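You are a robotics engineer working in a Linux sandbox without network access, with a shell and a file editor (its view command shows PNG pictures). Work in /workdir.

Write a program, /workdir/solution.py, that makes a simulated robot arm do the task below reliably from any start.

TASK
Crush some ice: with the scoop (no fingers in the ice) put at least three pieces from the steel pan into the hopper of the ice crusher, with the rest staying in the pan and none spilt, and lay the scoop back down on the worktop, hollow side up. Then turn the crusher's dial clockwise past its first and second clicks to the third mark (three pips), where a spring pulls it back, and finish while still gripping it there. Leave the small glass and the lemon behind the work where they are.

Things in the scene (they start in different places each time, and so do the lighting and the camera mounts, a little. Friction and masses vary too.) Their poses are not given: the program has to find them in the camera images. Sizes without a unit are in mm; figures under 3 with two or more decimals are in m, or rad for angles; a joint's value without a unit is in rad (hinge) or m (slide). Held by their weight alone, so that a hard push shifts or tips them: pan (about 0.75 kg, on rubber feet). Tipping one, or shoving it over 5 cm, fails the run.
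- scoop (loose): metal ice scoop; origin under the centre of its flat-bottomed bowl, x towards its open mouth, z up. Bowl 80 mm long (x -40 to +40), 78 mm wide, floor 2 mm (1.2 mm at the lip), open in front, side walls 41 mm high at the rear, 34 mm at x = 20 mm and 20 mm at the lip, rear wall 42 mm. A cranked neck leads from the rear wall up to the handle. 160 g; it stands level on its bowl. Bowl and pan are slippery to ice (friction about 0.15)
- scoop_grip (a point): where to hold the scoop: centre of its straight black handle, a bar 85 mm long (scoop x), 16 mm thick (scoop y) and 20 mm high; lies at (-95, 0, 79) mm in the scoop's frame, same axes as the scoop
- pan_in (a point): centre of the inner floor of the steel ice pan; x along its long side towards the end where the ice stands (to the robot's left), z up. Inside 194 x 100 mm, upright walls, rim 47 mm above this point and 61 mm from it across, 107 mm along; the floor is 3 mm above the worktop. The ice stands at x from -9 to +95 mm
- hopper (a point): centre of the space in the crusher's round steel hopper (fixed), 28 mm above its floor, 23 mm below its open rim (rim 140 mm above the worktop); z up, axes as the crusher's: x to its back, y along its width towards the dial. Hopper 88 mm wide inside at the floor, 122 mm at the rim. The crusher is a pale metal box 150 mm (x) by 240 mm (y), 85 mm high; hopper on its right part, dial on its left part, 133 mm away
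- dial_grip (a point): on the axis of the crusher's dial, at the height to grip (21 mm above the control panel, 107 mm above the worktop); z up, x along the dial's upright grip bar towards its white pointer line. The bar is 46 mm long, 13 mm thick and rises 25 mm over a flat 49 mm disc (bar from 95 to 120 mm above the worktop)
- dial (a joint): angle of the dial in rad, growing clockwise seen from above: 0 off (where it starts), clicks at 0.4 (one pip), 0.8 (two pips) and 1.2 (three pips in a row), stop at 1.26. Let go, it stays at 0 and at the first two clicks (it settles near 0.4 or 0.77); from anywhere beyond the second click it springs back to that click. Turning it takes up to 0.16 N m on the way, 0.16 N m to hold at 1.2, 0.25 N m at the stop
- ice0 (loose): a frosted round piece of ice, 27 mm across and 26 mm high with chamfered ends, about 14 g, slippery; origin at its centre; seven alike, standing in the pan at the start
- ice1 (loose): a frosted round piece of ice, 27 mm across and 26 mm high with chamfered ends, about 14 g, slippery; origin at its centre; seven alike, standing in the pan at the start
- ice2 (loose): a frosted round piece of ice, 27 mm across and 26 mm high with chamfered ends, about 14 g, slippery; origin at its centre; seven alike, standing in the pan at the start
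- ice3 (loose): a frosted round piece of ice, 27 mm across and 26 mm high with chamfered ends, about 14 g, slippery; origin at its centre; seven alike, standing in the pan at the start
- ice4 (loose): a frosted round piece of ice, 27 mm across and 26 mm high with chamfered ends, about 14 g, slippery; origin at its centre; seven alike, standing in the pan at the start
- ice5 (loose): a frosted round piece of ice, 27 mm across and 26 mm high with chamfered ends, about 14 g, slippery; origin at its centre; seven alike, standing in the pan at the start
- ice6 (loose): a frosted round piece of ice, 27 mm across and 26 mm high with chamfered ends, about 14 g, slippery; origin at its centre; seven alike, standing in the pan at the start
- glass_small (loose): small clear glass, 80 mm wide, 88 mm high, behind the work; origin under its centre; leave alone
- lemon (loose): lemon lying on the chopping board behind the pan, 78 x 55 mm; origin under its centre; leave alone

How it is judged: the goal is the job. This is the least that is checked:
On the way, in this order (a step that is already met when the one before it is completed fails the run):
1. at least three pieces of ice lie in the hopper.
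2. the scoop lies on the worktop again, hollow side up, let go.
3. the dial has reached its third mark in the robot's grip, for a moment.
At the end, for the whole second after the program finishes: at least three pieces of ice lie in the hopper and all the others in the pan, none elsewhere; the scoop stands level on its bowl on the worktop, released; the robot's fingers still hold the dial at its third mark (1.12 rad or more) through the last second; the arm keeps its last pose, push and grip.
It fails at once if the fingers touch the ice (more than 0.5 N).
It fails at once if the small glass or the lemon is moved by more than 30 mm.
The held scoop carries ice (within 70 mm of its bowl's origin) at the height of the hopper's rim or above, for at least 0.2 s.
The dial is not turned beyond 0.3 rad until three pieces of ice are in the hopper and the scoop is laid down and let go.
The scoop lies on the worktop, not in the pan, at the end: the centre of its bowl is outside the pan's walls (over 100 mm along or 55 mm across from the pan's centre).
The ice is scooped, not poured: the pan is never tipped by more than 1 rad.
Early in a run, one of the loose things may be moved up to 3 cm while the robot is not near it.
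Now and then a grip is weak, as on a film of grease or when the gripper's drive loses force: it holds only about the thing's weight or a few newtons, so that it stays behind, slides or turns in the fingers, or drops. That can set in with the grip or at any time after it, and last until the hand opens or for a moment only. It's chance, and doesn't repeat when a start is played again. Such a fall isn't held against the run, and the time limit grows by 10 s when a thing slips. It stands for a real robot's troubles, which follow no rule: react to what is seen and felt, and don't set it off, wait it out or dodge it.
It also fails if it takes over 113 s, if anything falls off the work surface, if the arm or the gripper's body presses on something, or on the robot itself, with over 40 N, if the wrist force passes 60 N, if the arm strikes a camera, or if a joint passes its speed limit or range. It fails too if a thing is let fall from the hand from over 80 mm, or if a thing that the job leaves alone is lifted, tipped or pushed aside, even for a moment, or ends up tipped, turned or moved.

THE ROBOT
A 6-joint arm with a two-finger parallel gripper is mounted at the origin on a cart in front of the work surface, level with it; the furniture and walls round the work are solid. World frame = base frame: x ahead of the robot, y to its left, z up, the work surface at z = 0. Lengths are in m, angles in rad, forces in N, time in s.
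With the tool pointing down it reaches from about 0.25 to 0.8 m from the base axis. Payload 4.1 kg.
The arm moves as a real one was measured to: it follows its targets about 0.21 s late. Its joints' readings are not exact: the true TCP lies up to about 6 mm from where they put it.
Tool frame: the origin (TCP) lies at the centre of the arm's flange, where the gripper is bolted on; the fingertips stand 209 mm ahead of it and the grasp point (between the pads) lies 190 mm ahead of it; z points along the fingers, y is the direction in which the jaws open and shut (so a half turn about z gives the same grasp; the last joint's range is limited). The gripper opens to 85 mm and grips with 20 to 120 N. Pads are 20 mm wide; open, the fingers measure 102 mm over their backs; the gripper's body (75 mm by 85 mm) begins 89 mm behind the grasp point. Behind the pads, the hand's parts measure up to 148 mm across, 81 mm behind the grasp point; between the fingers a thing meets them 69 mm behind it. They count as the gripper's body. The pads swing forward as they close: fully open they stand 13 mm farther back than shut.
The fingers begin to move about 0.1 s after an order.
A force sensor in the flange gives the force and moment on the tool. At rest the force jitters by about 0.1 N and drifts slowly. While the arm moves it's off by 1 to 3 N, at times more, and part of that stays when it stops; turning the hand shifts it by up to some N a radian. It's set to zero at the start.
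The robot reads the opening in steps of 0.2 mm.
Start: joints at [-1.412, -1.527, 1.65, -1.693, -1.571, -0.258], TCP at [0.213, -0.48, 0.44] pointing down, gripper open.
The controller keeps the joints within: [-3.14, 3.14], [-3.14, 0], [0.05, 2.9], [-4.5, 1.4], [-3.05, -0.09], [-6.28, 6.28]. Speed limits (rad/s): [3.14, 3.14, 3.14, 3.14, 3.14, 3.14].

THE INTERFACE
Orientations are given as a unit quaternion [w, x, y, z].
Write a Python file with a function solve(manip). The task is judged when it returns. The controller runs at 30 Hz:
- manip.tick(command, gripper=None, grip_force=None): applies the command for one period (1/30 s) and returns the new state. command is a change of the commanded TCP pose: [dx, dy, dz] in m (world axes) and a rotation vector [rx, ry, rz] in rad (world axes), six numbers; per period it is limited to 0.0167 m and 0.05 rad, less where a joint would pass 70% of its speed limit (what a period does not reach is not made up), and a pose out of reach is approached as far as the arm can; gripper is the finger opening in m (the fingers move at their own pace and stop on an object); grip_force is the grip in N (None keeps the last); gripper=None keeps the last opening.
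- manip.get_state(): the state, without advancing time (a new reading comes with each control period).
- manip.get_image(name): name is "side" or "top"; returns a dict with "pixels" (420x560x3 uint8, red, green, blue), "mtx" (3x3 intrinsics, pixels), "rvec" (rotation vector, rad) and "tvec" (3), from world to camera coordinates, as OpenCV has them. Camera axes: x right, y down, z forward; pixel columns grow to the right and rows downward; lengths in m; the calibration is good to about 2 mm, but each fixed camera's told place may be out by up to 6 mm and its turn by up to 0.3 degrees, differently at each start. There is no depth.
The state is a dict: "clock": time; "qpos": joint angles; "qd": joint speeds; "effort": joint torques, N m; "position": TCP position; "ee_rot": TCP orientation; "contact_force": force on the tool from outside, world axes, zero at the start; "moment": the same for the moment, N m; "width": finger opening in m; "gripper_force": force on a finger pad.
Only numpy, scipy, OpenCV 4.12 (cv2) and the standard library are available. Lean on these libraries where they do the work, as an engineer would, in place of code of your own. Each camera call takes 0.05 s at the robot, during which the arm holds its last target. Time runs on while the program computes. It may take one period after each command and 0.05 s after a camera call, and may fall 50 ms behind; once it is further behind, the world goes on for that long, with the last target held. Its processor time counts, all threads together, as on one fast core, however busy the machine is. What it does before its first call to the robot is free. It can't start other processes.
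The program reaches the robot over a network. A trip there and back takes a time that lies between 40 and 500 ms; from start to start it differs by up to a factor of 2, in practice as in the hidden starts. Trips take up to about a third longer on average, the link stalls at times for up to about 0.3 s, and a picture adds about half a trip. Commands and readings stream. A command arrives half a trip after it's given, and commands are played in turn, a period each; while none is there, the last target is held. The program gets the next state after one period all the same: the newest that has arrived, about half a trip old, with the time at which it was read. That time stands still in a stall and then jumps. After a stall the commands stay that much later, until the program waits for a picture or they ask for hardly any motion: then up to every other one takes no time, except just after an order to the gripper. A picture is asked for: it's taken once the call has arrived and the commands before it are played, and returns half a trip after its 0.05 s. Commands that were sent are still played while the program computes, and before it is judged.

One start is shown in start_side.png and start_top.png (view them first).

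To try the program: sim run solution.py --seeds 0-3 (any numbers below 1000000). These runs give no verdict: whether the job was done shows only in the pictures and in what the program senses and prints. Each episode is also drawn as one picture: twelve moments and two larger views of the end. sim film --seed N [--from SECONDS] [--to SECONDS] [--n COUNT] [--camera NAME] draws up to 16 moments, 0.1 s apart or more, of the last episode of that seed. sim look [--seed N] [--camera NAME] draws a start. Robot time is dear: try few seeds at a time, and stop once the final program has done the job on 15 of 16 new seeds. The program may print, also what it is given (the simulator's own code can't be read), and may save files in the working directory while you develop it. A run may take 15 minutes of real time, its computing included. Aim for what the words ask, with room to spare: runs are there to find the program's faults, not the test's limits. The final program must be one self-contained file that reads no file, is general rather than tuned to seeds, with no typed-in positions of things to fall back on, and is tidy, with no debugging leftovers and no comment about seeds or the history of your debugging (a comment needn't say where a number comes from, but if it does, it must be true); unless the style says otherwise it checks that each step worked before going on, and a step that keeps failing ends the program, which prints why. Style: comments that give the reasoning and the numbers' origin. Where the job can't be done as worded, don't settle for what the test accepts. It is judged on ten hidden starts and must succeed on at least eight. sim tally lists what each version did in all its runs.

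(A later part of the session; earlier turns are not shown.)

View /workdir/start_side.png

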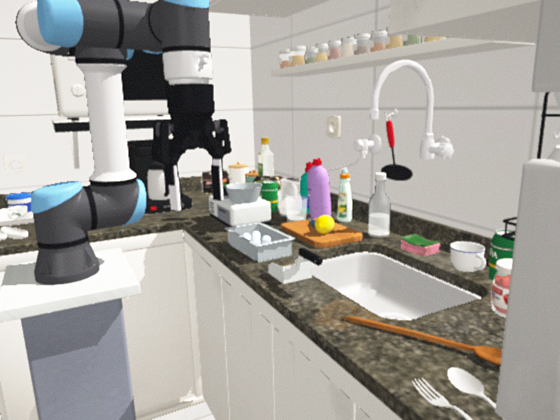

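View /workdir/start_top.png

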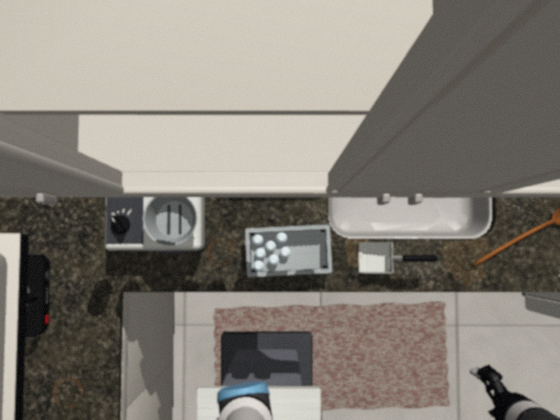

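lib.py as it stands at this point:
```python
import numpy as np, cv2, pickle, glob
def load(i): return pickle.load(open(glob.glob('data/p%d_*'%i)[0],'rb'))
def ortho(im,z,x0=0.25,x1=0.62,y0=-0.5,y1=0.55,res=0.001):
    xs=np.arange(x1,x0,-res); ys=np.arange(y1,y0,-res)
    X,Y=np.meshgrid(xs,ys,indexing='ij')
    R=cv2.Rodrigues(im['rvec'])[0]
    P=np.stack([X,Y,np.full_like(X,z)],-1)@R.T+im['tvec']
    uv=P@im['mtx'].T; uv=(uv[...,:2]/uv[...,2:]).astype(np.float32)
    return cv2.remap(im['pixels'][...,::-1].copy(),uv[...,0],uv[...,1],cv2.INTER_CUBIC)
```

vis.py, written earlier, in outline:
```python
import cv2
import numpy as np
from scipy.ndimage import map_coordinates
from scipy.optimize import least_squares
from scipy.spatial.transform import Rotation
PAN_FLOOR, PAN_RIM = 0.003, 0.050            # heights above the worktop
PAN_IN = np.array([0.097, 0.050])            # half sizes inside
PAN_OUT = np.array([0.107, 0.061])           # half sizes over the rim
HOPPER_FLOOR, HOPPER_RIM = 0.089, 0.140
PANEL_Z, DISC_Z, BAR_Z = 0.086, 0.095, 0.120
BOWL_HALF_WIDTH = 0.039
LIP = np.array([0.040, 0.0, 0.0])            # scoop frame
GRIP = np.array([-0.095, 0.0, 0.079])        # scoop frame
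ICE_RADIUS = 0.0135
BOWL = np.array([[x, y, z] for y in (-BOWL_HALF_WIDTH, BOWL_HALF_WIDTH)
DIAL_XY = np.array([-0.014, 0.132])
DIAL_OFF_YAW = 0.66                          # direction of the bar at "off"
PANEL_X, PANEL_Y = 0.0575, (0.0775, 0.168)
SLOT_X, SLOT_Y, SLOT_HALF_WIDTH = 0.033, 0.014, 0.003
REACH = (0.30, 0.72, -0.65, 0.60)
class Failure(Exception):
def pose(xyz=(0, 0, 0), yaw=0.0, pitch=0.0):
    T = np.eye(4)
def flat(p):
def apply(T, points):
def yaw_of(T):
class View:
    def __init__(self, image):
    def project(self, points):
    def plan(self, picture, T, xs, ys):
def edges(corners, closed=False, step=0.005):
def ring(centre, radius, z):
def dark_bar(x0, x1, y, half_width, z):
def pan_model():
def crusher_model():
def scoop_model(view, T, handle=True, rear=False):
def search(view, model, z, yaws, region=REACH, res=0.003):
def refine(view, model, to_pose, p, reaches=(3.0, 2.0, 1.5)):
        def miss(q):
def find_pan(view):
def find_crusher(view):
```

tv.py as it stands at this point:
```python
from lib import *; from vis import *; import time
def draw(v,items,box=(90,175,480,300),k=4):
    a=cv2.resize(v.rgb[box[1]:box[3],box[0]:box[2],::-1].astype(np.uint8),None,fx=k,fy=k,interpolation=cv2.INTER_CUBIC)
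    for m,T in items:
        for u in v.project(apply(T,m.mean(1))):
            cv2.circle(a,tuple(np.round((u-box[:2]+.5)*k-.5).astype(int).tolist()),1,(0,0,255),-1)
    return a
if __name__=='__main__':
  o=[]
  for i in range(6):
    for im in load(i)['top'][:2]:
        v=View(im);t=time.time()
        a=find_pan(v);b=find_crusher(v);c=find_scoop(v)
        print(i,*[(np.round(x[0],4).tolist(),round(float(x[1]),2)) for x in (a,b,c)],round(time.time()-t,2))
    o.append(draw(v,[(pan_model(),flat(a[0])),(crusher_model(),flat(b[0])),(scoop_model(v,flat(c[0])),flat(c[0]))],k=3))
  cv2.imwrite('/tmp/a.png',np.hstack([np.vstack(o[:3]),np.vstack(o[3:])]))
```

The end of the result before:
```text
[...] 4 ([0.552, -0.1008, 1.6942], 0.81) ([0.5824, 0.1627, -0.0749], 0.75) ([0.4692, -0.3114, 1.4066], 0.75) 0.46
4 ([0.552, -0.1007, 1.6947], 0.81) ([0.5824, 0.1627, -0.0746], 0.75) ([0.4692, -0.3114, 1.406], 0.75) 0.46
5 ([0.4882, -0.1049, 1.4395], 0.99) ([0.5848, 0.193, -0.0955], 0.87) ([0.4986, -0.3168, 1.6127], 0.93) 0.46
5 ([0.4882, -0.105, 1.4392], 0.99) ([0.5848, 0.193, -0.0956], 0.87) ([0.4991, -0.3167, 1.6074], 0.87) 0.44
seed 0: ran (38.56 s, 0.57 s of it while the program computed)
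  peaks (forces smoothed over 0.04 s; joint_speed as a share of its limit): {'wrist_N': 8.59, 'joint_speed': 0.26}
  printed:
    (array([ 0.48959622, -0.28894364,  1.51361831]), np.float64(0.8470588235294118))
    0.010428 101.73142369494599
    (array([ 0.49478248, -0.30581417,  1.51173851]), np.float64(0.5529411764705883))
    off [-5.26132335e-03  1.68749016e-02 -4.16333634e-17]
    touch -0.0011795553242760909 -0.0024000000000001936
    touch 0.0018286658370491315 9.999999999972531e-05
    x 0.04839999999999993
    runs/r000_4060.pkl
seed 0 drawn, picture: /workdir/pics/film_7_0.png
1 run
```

```bash
cd /workdir; python3 -c "import matplotlib" ; cat > show.py <<'E'
import sys,glob,pickle,numpy as np,cv2
from scipy.spatial.transform import Rotation
def run(n): return pickle.load(open(sorted(glob.glob('runs/r%03d_*'%n))[0],'rb')) if isinstance(n,int) else pickle.load(open(n,'rb'))
def sheet(r,out,name='top',box=(100,175,480,310),k=2,cols=3,sel=None):
    o=[]
    for i,im in enumerate(r['ims']):
        if im['name']!=name or (sel is not None and i not in sel): continue
        a=cv2.resize(im['pixels'][box[1]:box[3],box[0]:box[2],::-1],None,fx=k,fy=k,interpolation=cv2.INTER_CUBIC)
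        cv2.putText(a,'%d t=%.1f'%(i,im['state']['clock']),(3,14),0,.5,(0,0,255),2);o.append(a)
    while len(o)%cols:o.append(o[0]*0)
    cv2.imwrite(out,np.vstack([np.hstack(o[i:i+cols]) for i in range(0,len(o),cols)]))
def plot(r,out,t0=0,t1=999,W=1900,H=170):
    L=r['log'];t=np.array([l['clock'] for l in L]);m=(t>=t0)&(t<=t1);t0,t1=t[m][0],t[m][-1]
    g=lambda k:np.array([l[k] for l in L])
    R=Rotation.from_quat(g('ee_rot'),scalar_first=True).as_matrix()
    P=g('position')+R[:,:,2]*.19
    F=g('contact_force');M=g('moment')
    rows=[('F',F),('M flange',M),('M grasp',M-np.cross(R[:,:,2]*.19,F)),('xy',P[:,:2]),('z',P[:,2:]),('width',g('width')[:,None]),('gf',g('gripper_force')[:,None])]
    o=[]
    for n,y in rows:
        h=H*2 if n[0] in 'FM' else H//2+20
        a=np.full((h,W,3),255,np.uint8);lo,hi=y[m].min(),y[m].max()+1e-6
        X=lambda q:((q-t0)/(t1-t0)*(W-70)+60)
        for v in np.linspace(lo,hi,7 if h>200 else 3):
            yy=int(h-10-(v-lo)/(hi-lo)*(h-20));cv2.line(a,(55,yy),(W,yy),(225,)*3);cv2.putText(a,'%.3f'%v,(0,yy+4),0,.4,(0,0,0))
        for q in range(int(t0)+1,int(t1)+1,1 if t1-t0<45 else 2): cv2.line(a,(int(X(q)),0),(int(X(q)),h),(235,)*3);cv2.putText(a,str(q),(int(X(q)),h-1),0,.35,(0,0,0))
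        for k,s in r['marks']:
            q=t[min(k,len(t)-1)]
            if t0<=q<=t1: cv2.line(a,(int(X(q)),0),(int(X(q)),h),(0,200,200));cv2.putText(a,s,(int(X(q)),24),0,.4,(0,120,120))
        for j in range(y.shape[1]):
            cv2.polylines(a,[np.c_[X(t[m]),h-10-(y[m,j]-lo)/(hi-lo)*(h-20)].astype(np.int32)],False,[(0,0,255),(0,160,0),(255,0,0)][j])
        cv2.putText(a,n,(70,12),0,.5,(0,0,0));o.append(a)
    cv2.imwrite(out,np.vstack(o))
E
python3 -c "
from show import *
r=run(0);sheet(r,'/tmp/a.png',box=(220,185,490,310),k=2.6);plot(r,'/tmp/b.png');sheet(r,'/tmp/c.png','side',box=(180,100,420,320),k=3,cols=2)"
```

View /tmp/a.png

View /tmp/b.png

View /tmp/c.png

```text
Traceback (most recent call last):
  File "<string>", line 1, in <module>
    import matplotlib
ModuleNotFoundError: No module named 'matplotlib'
```

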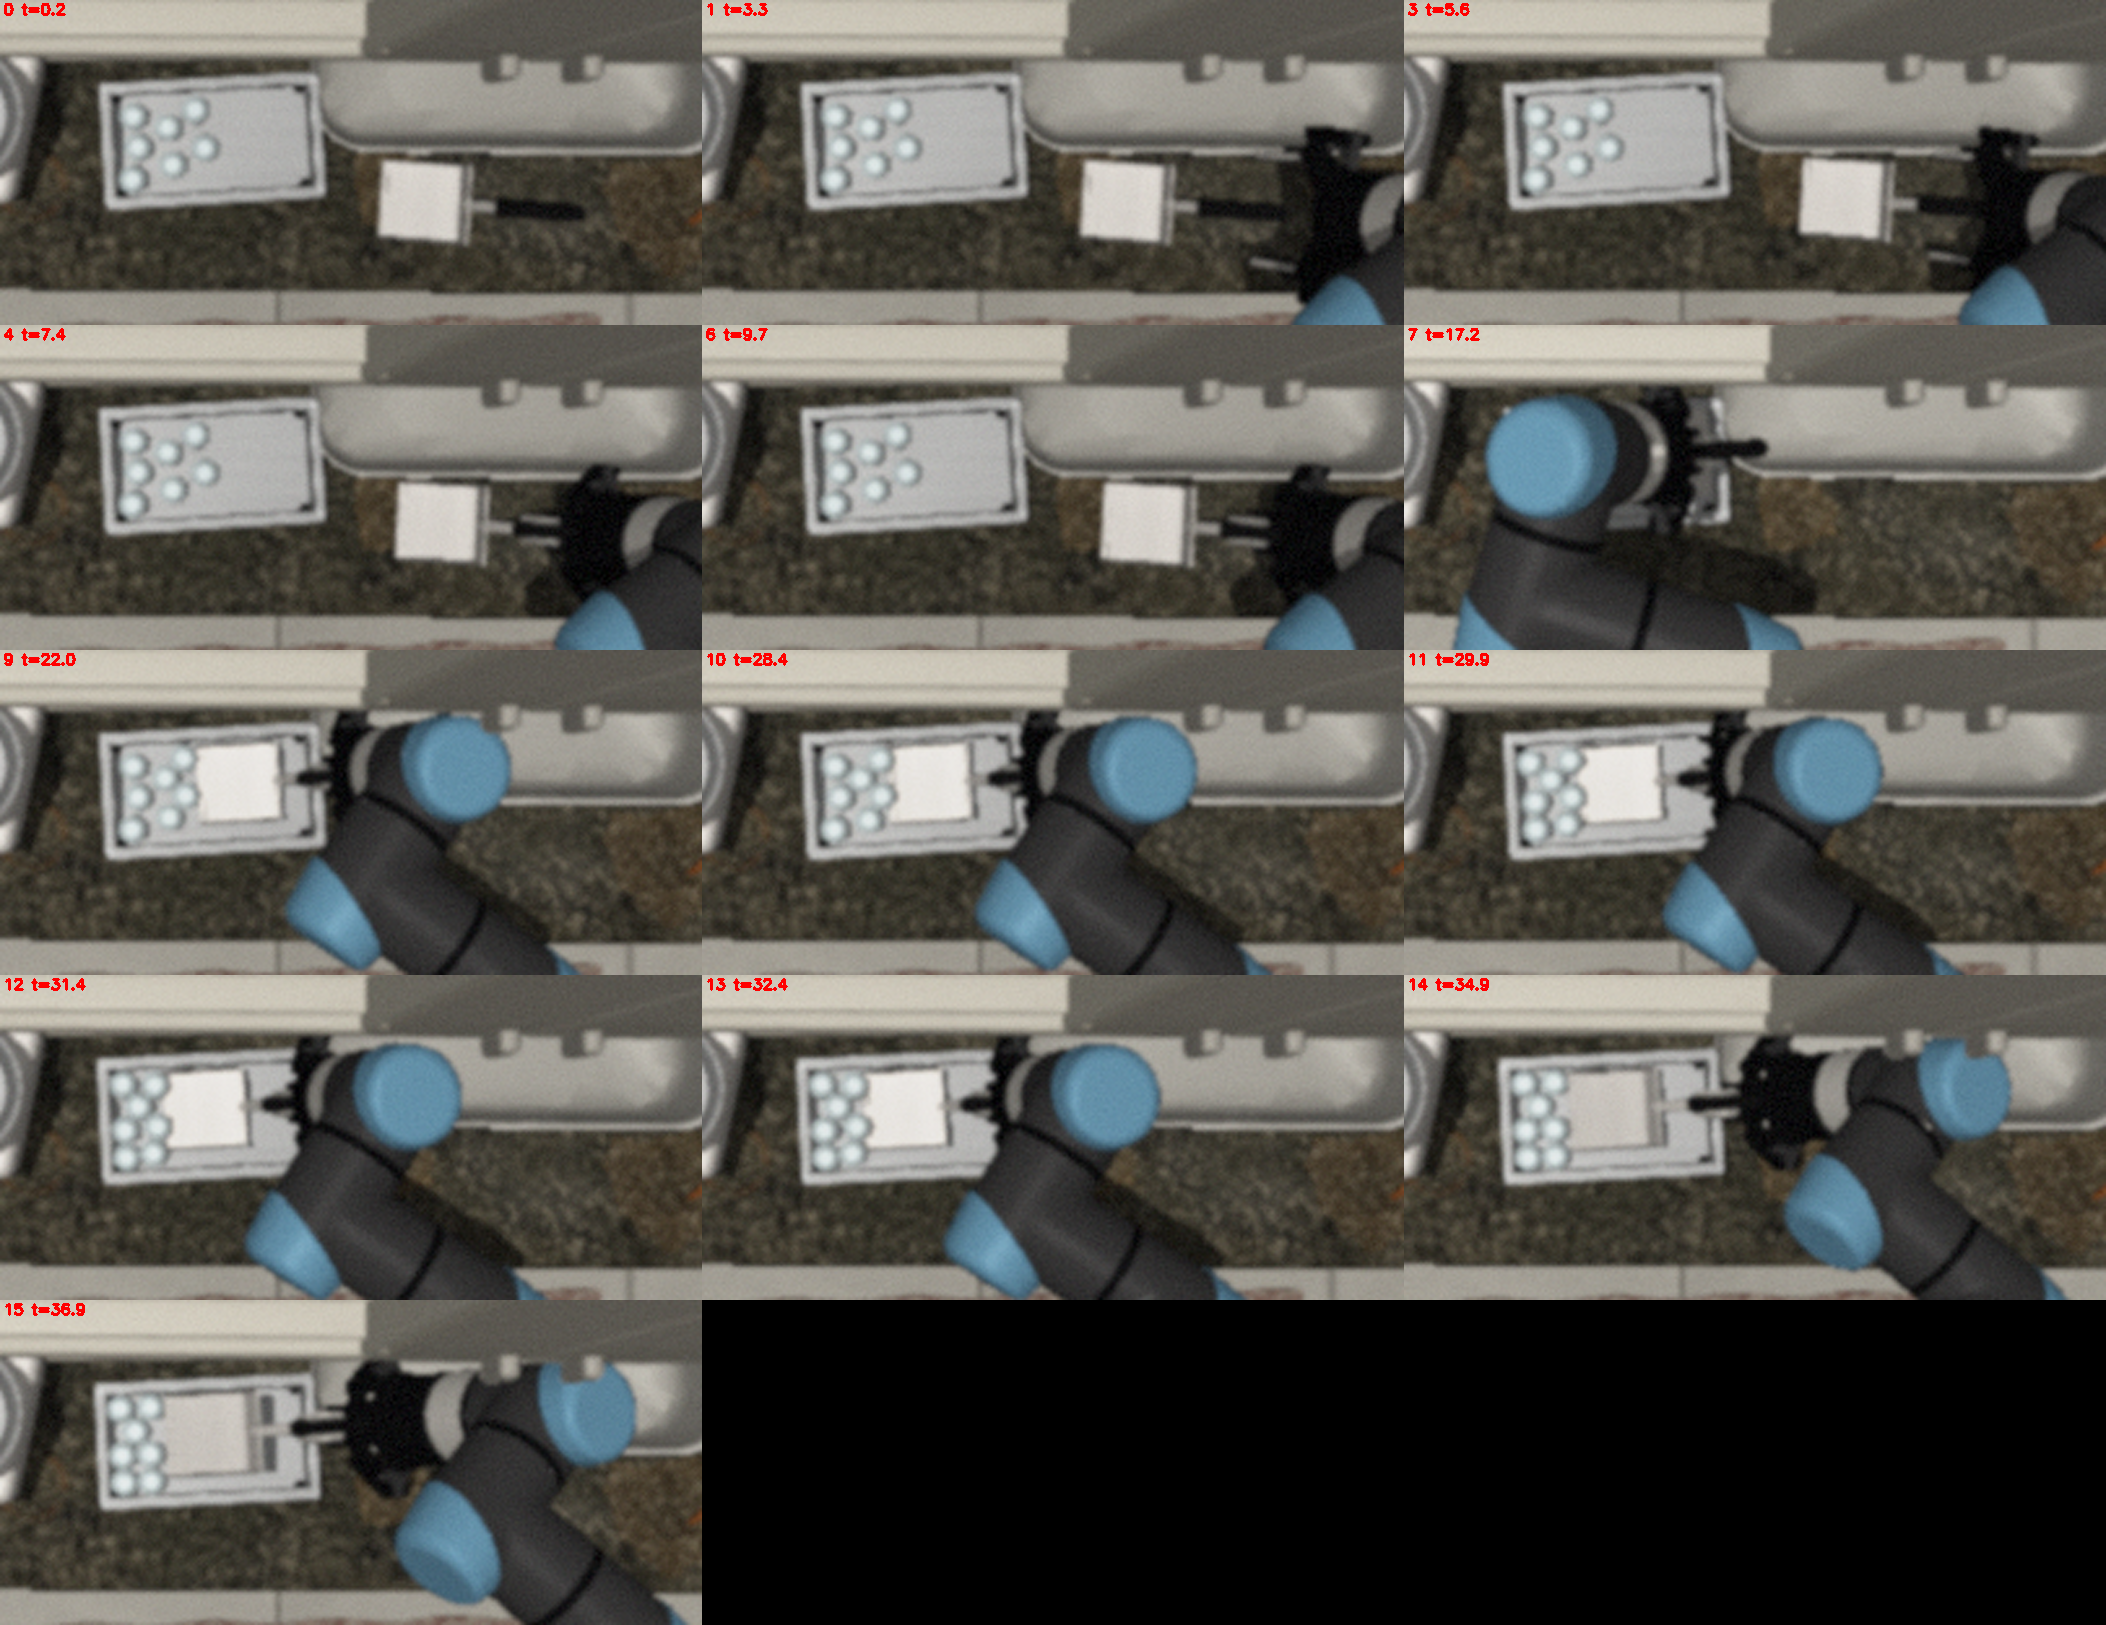

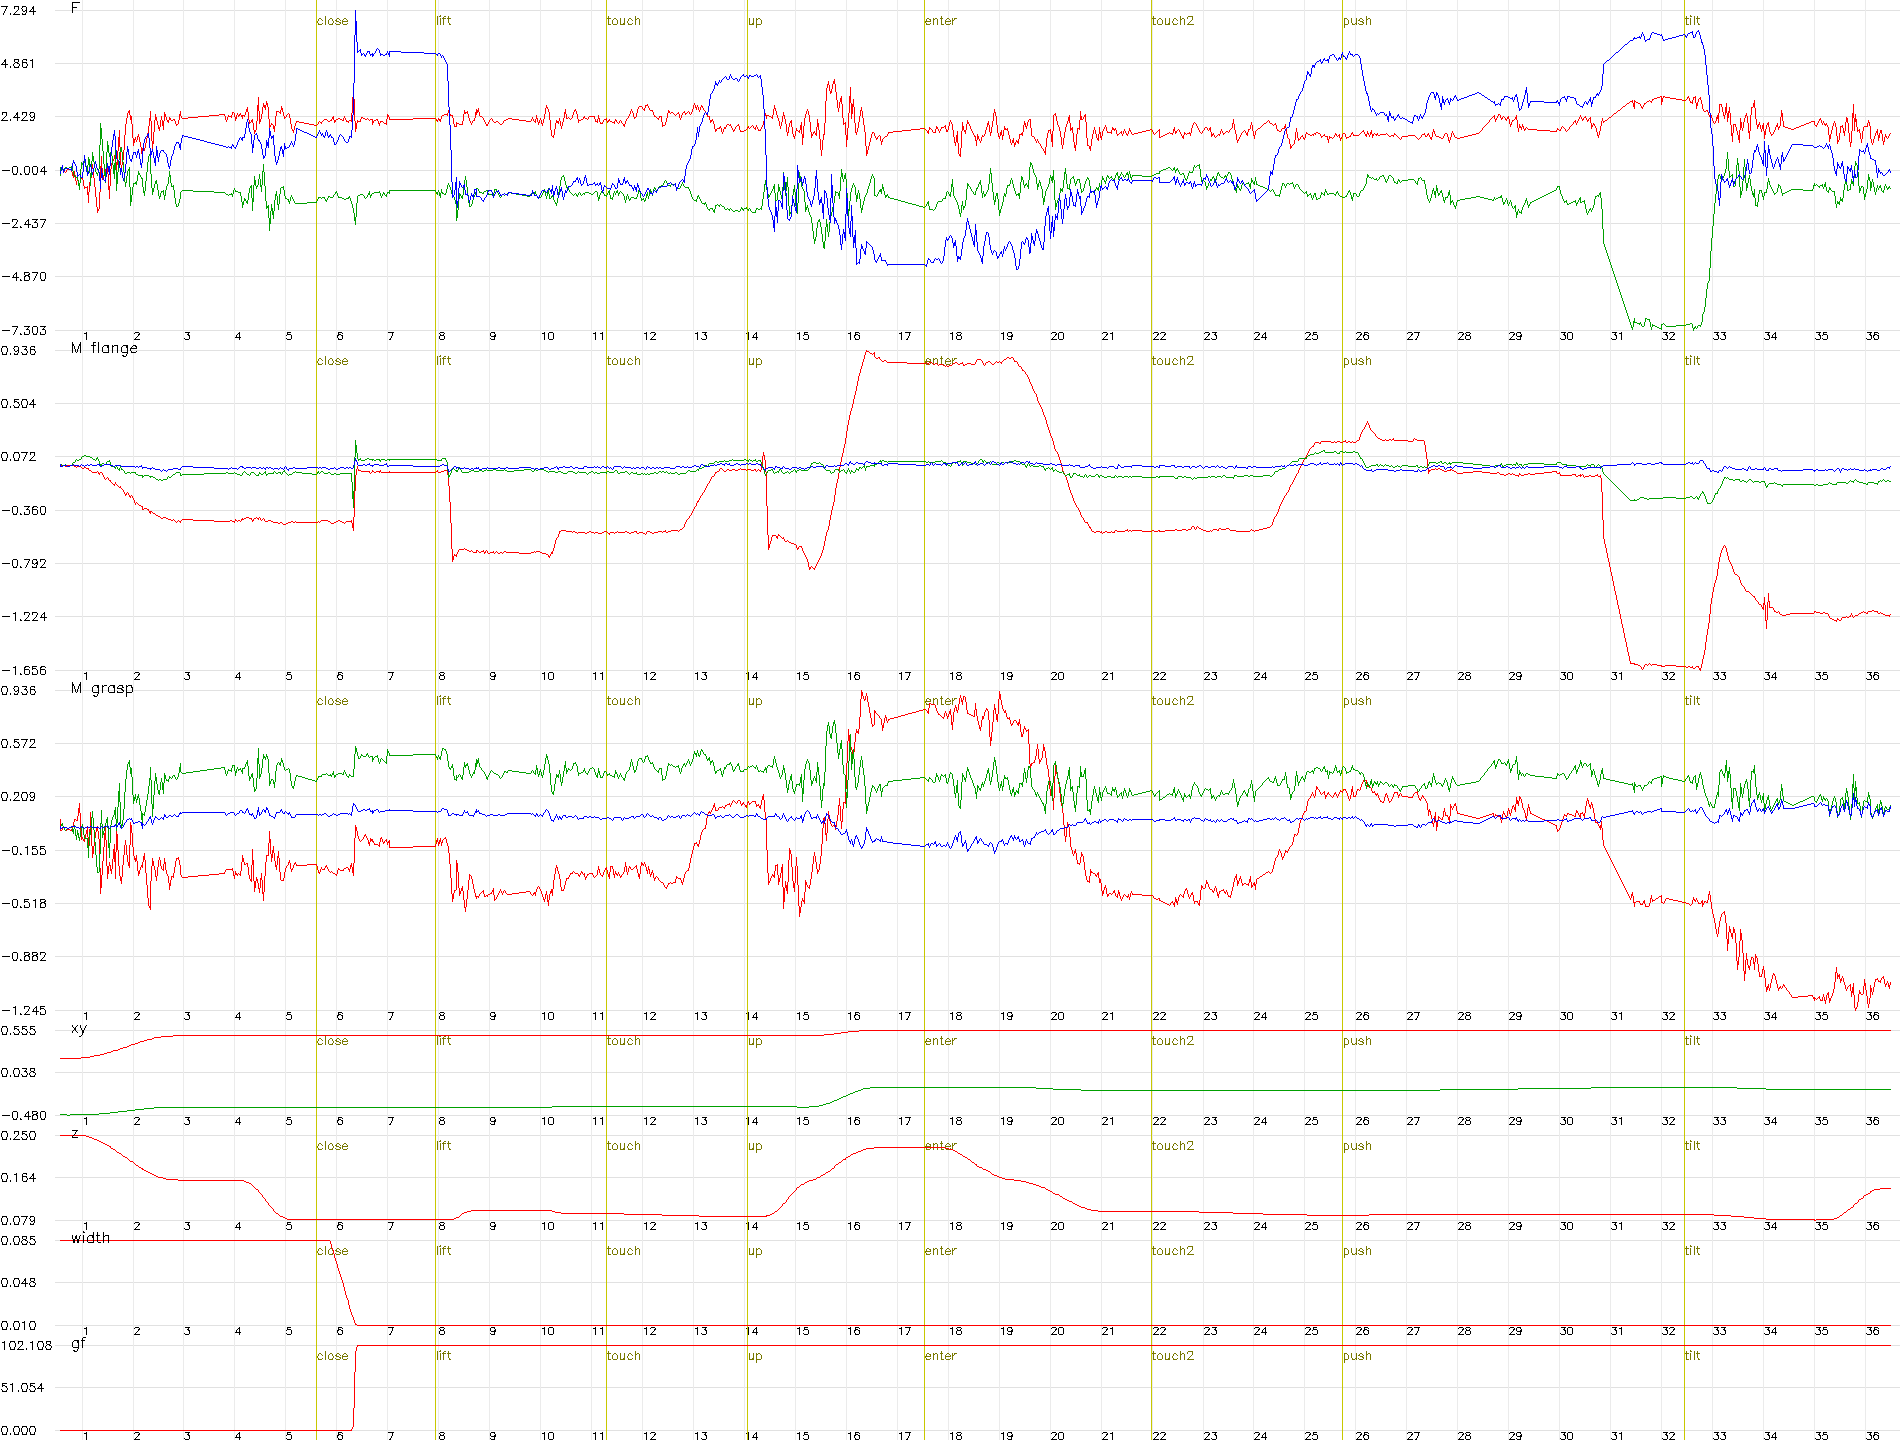

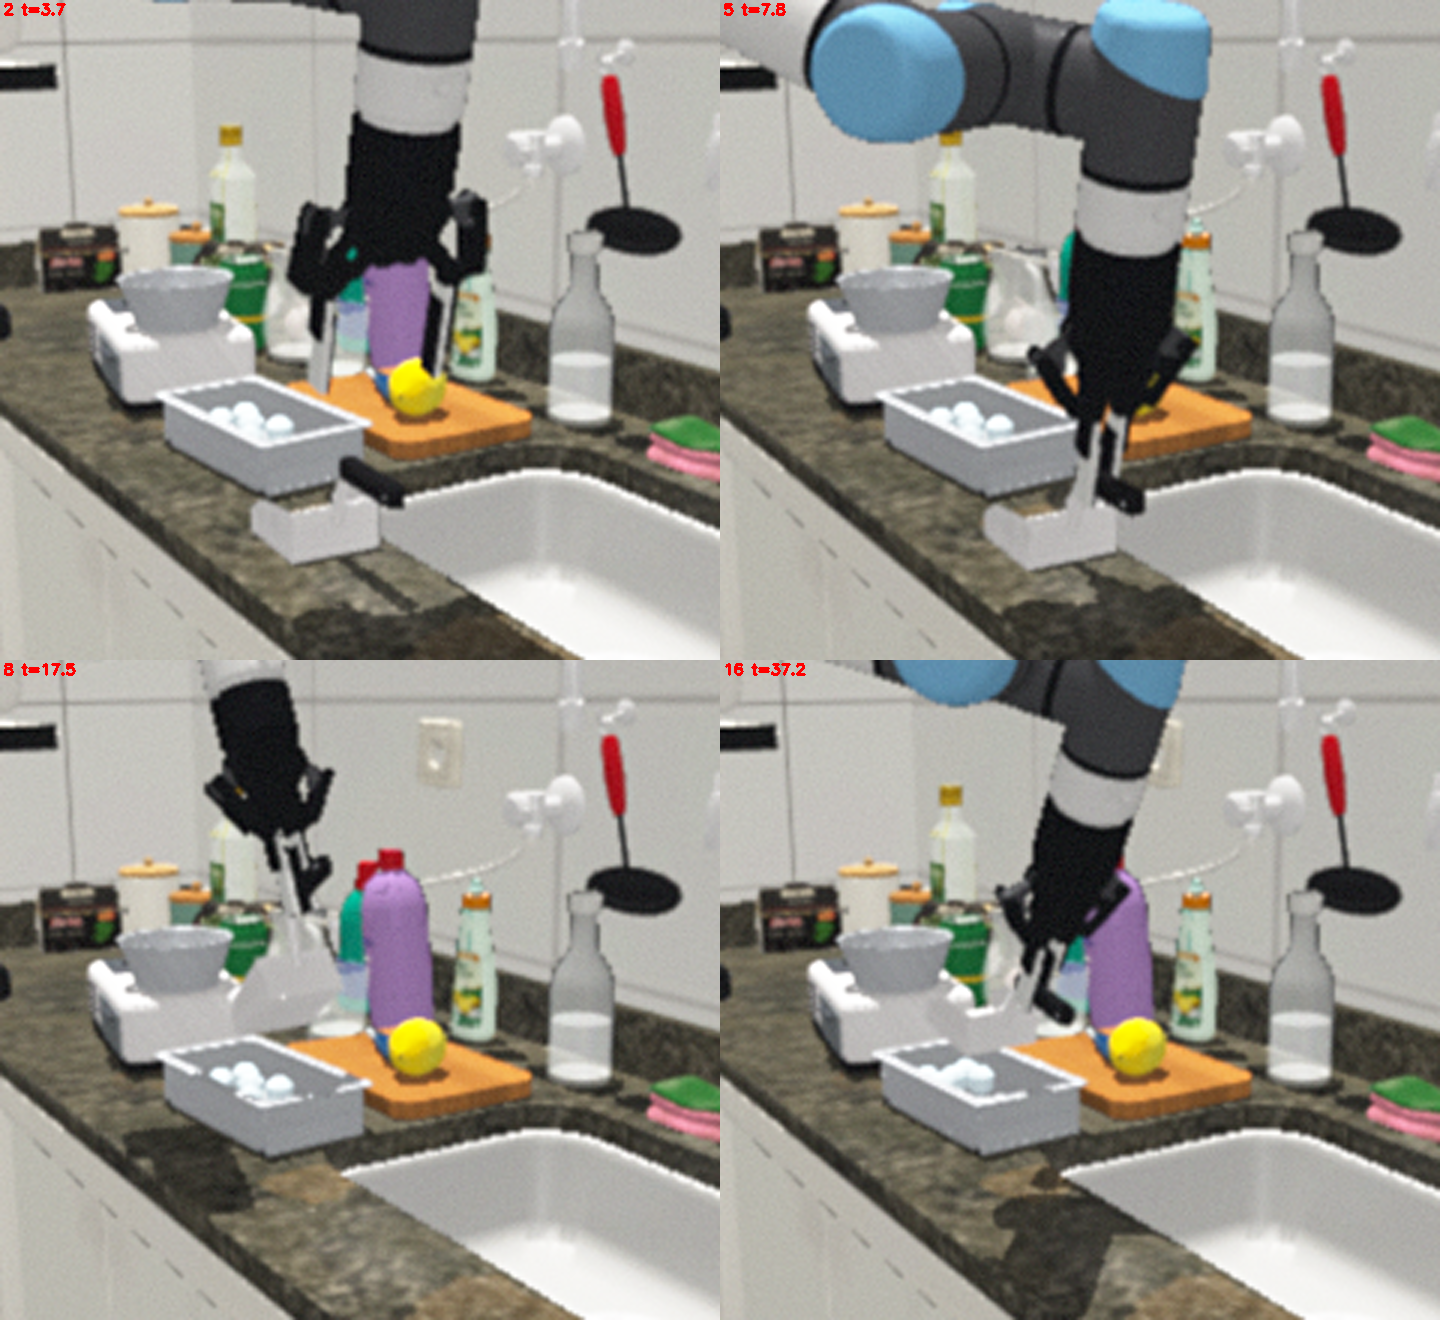

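```bash
cd /workdir; python3 -c "
from lib import *; from vis import *
o=[]
for i in range(6):
    d=load(i); im=dict(d['top'][0]); v=View(im); T=flat(find_pan(v)[0])@pose((0,0,.025))
    xs=np.arange(-.11,.11,.001); ys=np.arange(-.065,.065,.001)
    p=v.plan(v.rgb,T,xs,ys); g=p.mean(2)
    c=cv2.HoughCircles(cv2.normalize(g,None,0,255,32,8),cv2.HOUGH_GRADIENT,1,22,param1=25,param2=9,minRadius=10,maxRadius=15)[0]
    c=[k for k in c if abs(k[0]-65)<39 and 100<k[1]<197][:7]
    print(sorted([(int(k[1]-110),int(k[0]-65)) for k in c]))
    a=cv2.resize(p[...,::-1].astype(np.uint8),None,fx=2.5,fy=2.5)
    for k in c: cv2.circle(a,(int(k[0]*2.5),int(k[1]*2.5)),2,(0,0,255),-1)
    o.append(a)
cv2.imwrite('/tmp/a.png',np.hstack(o))
from show import *
r=run(0)
sheet(r,'/tmp/b.png',box=(360,225,460,295),k=9,sel=[3,4],cols=2)
"; sim film --seed 0 --from 28 --to 33 --n 4 --camera top
```

View /tmp/a.png

View /tmp/b.png

```text
[(14, 8), (17, -28), (36, 25), (43, -17), (72, 33), (74, 0), (81, -27)]
[(11, 6), (20, -33), (31, 20), (51, -11), (73, 2), (75, -31), (81, 35)]
[(1, 7), (12, -33), (36, -14), (36, 21), (65, 3), (71, -27), (82, 33)]
[(9, 6), (11, -32), (41, 21), (42, -12), (70, 7), (75, 32), (77, -31)]
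[(10, 7), (13, -32), (35, 25), (42, -16), (70, -2), (79, 32), (80, -32)]
[(6, 5), (21, -31), (45, 19), (48, -19), (74, 34), (75, 3), (83, -32)]
picture: /workdir/pics/part_0_0.png
```

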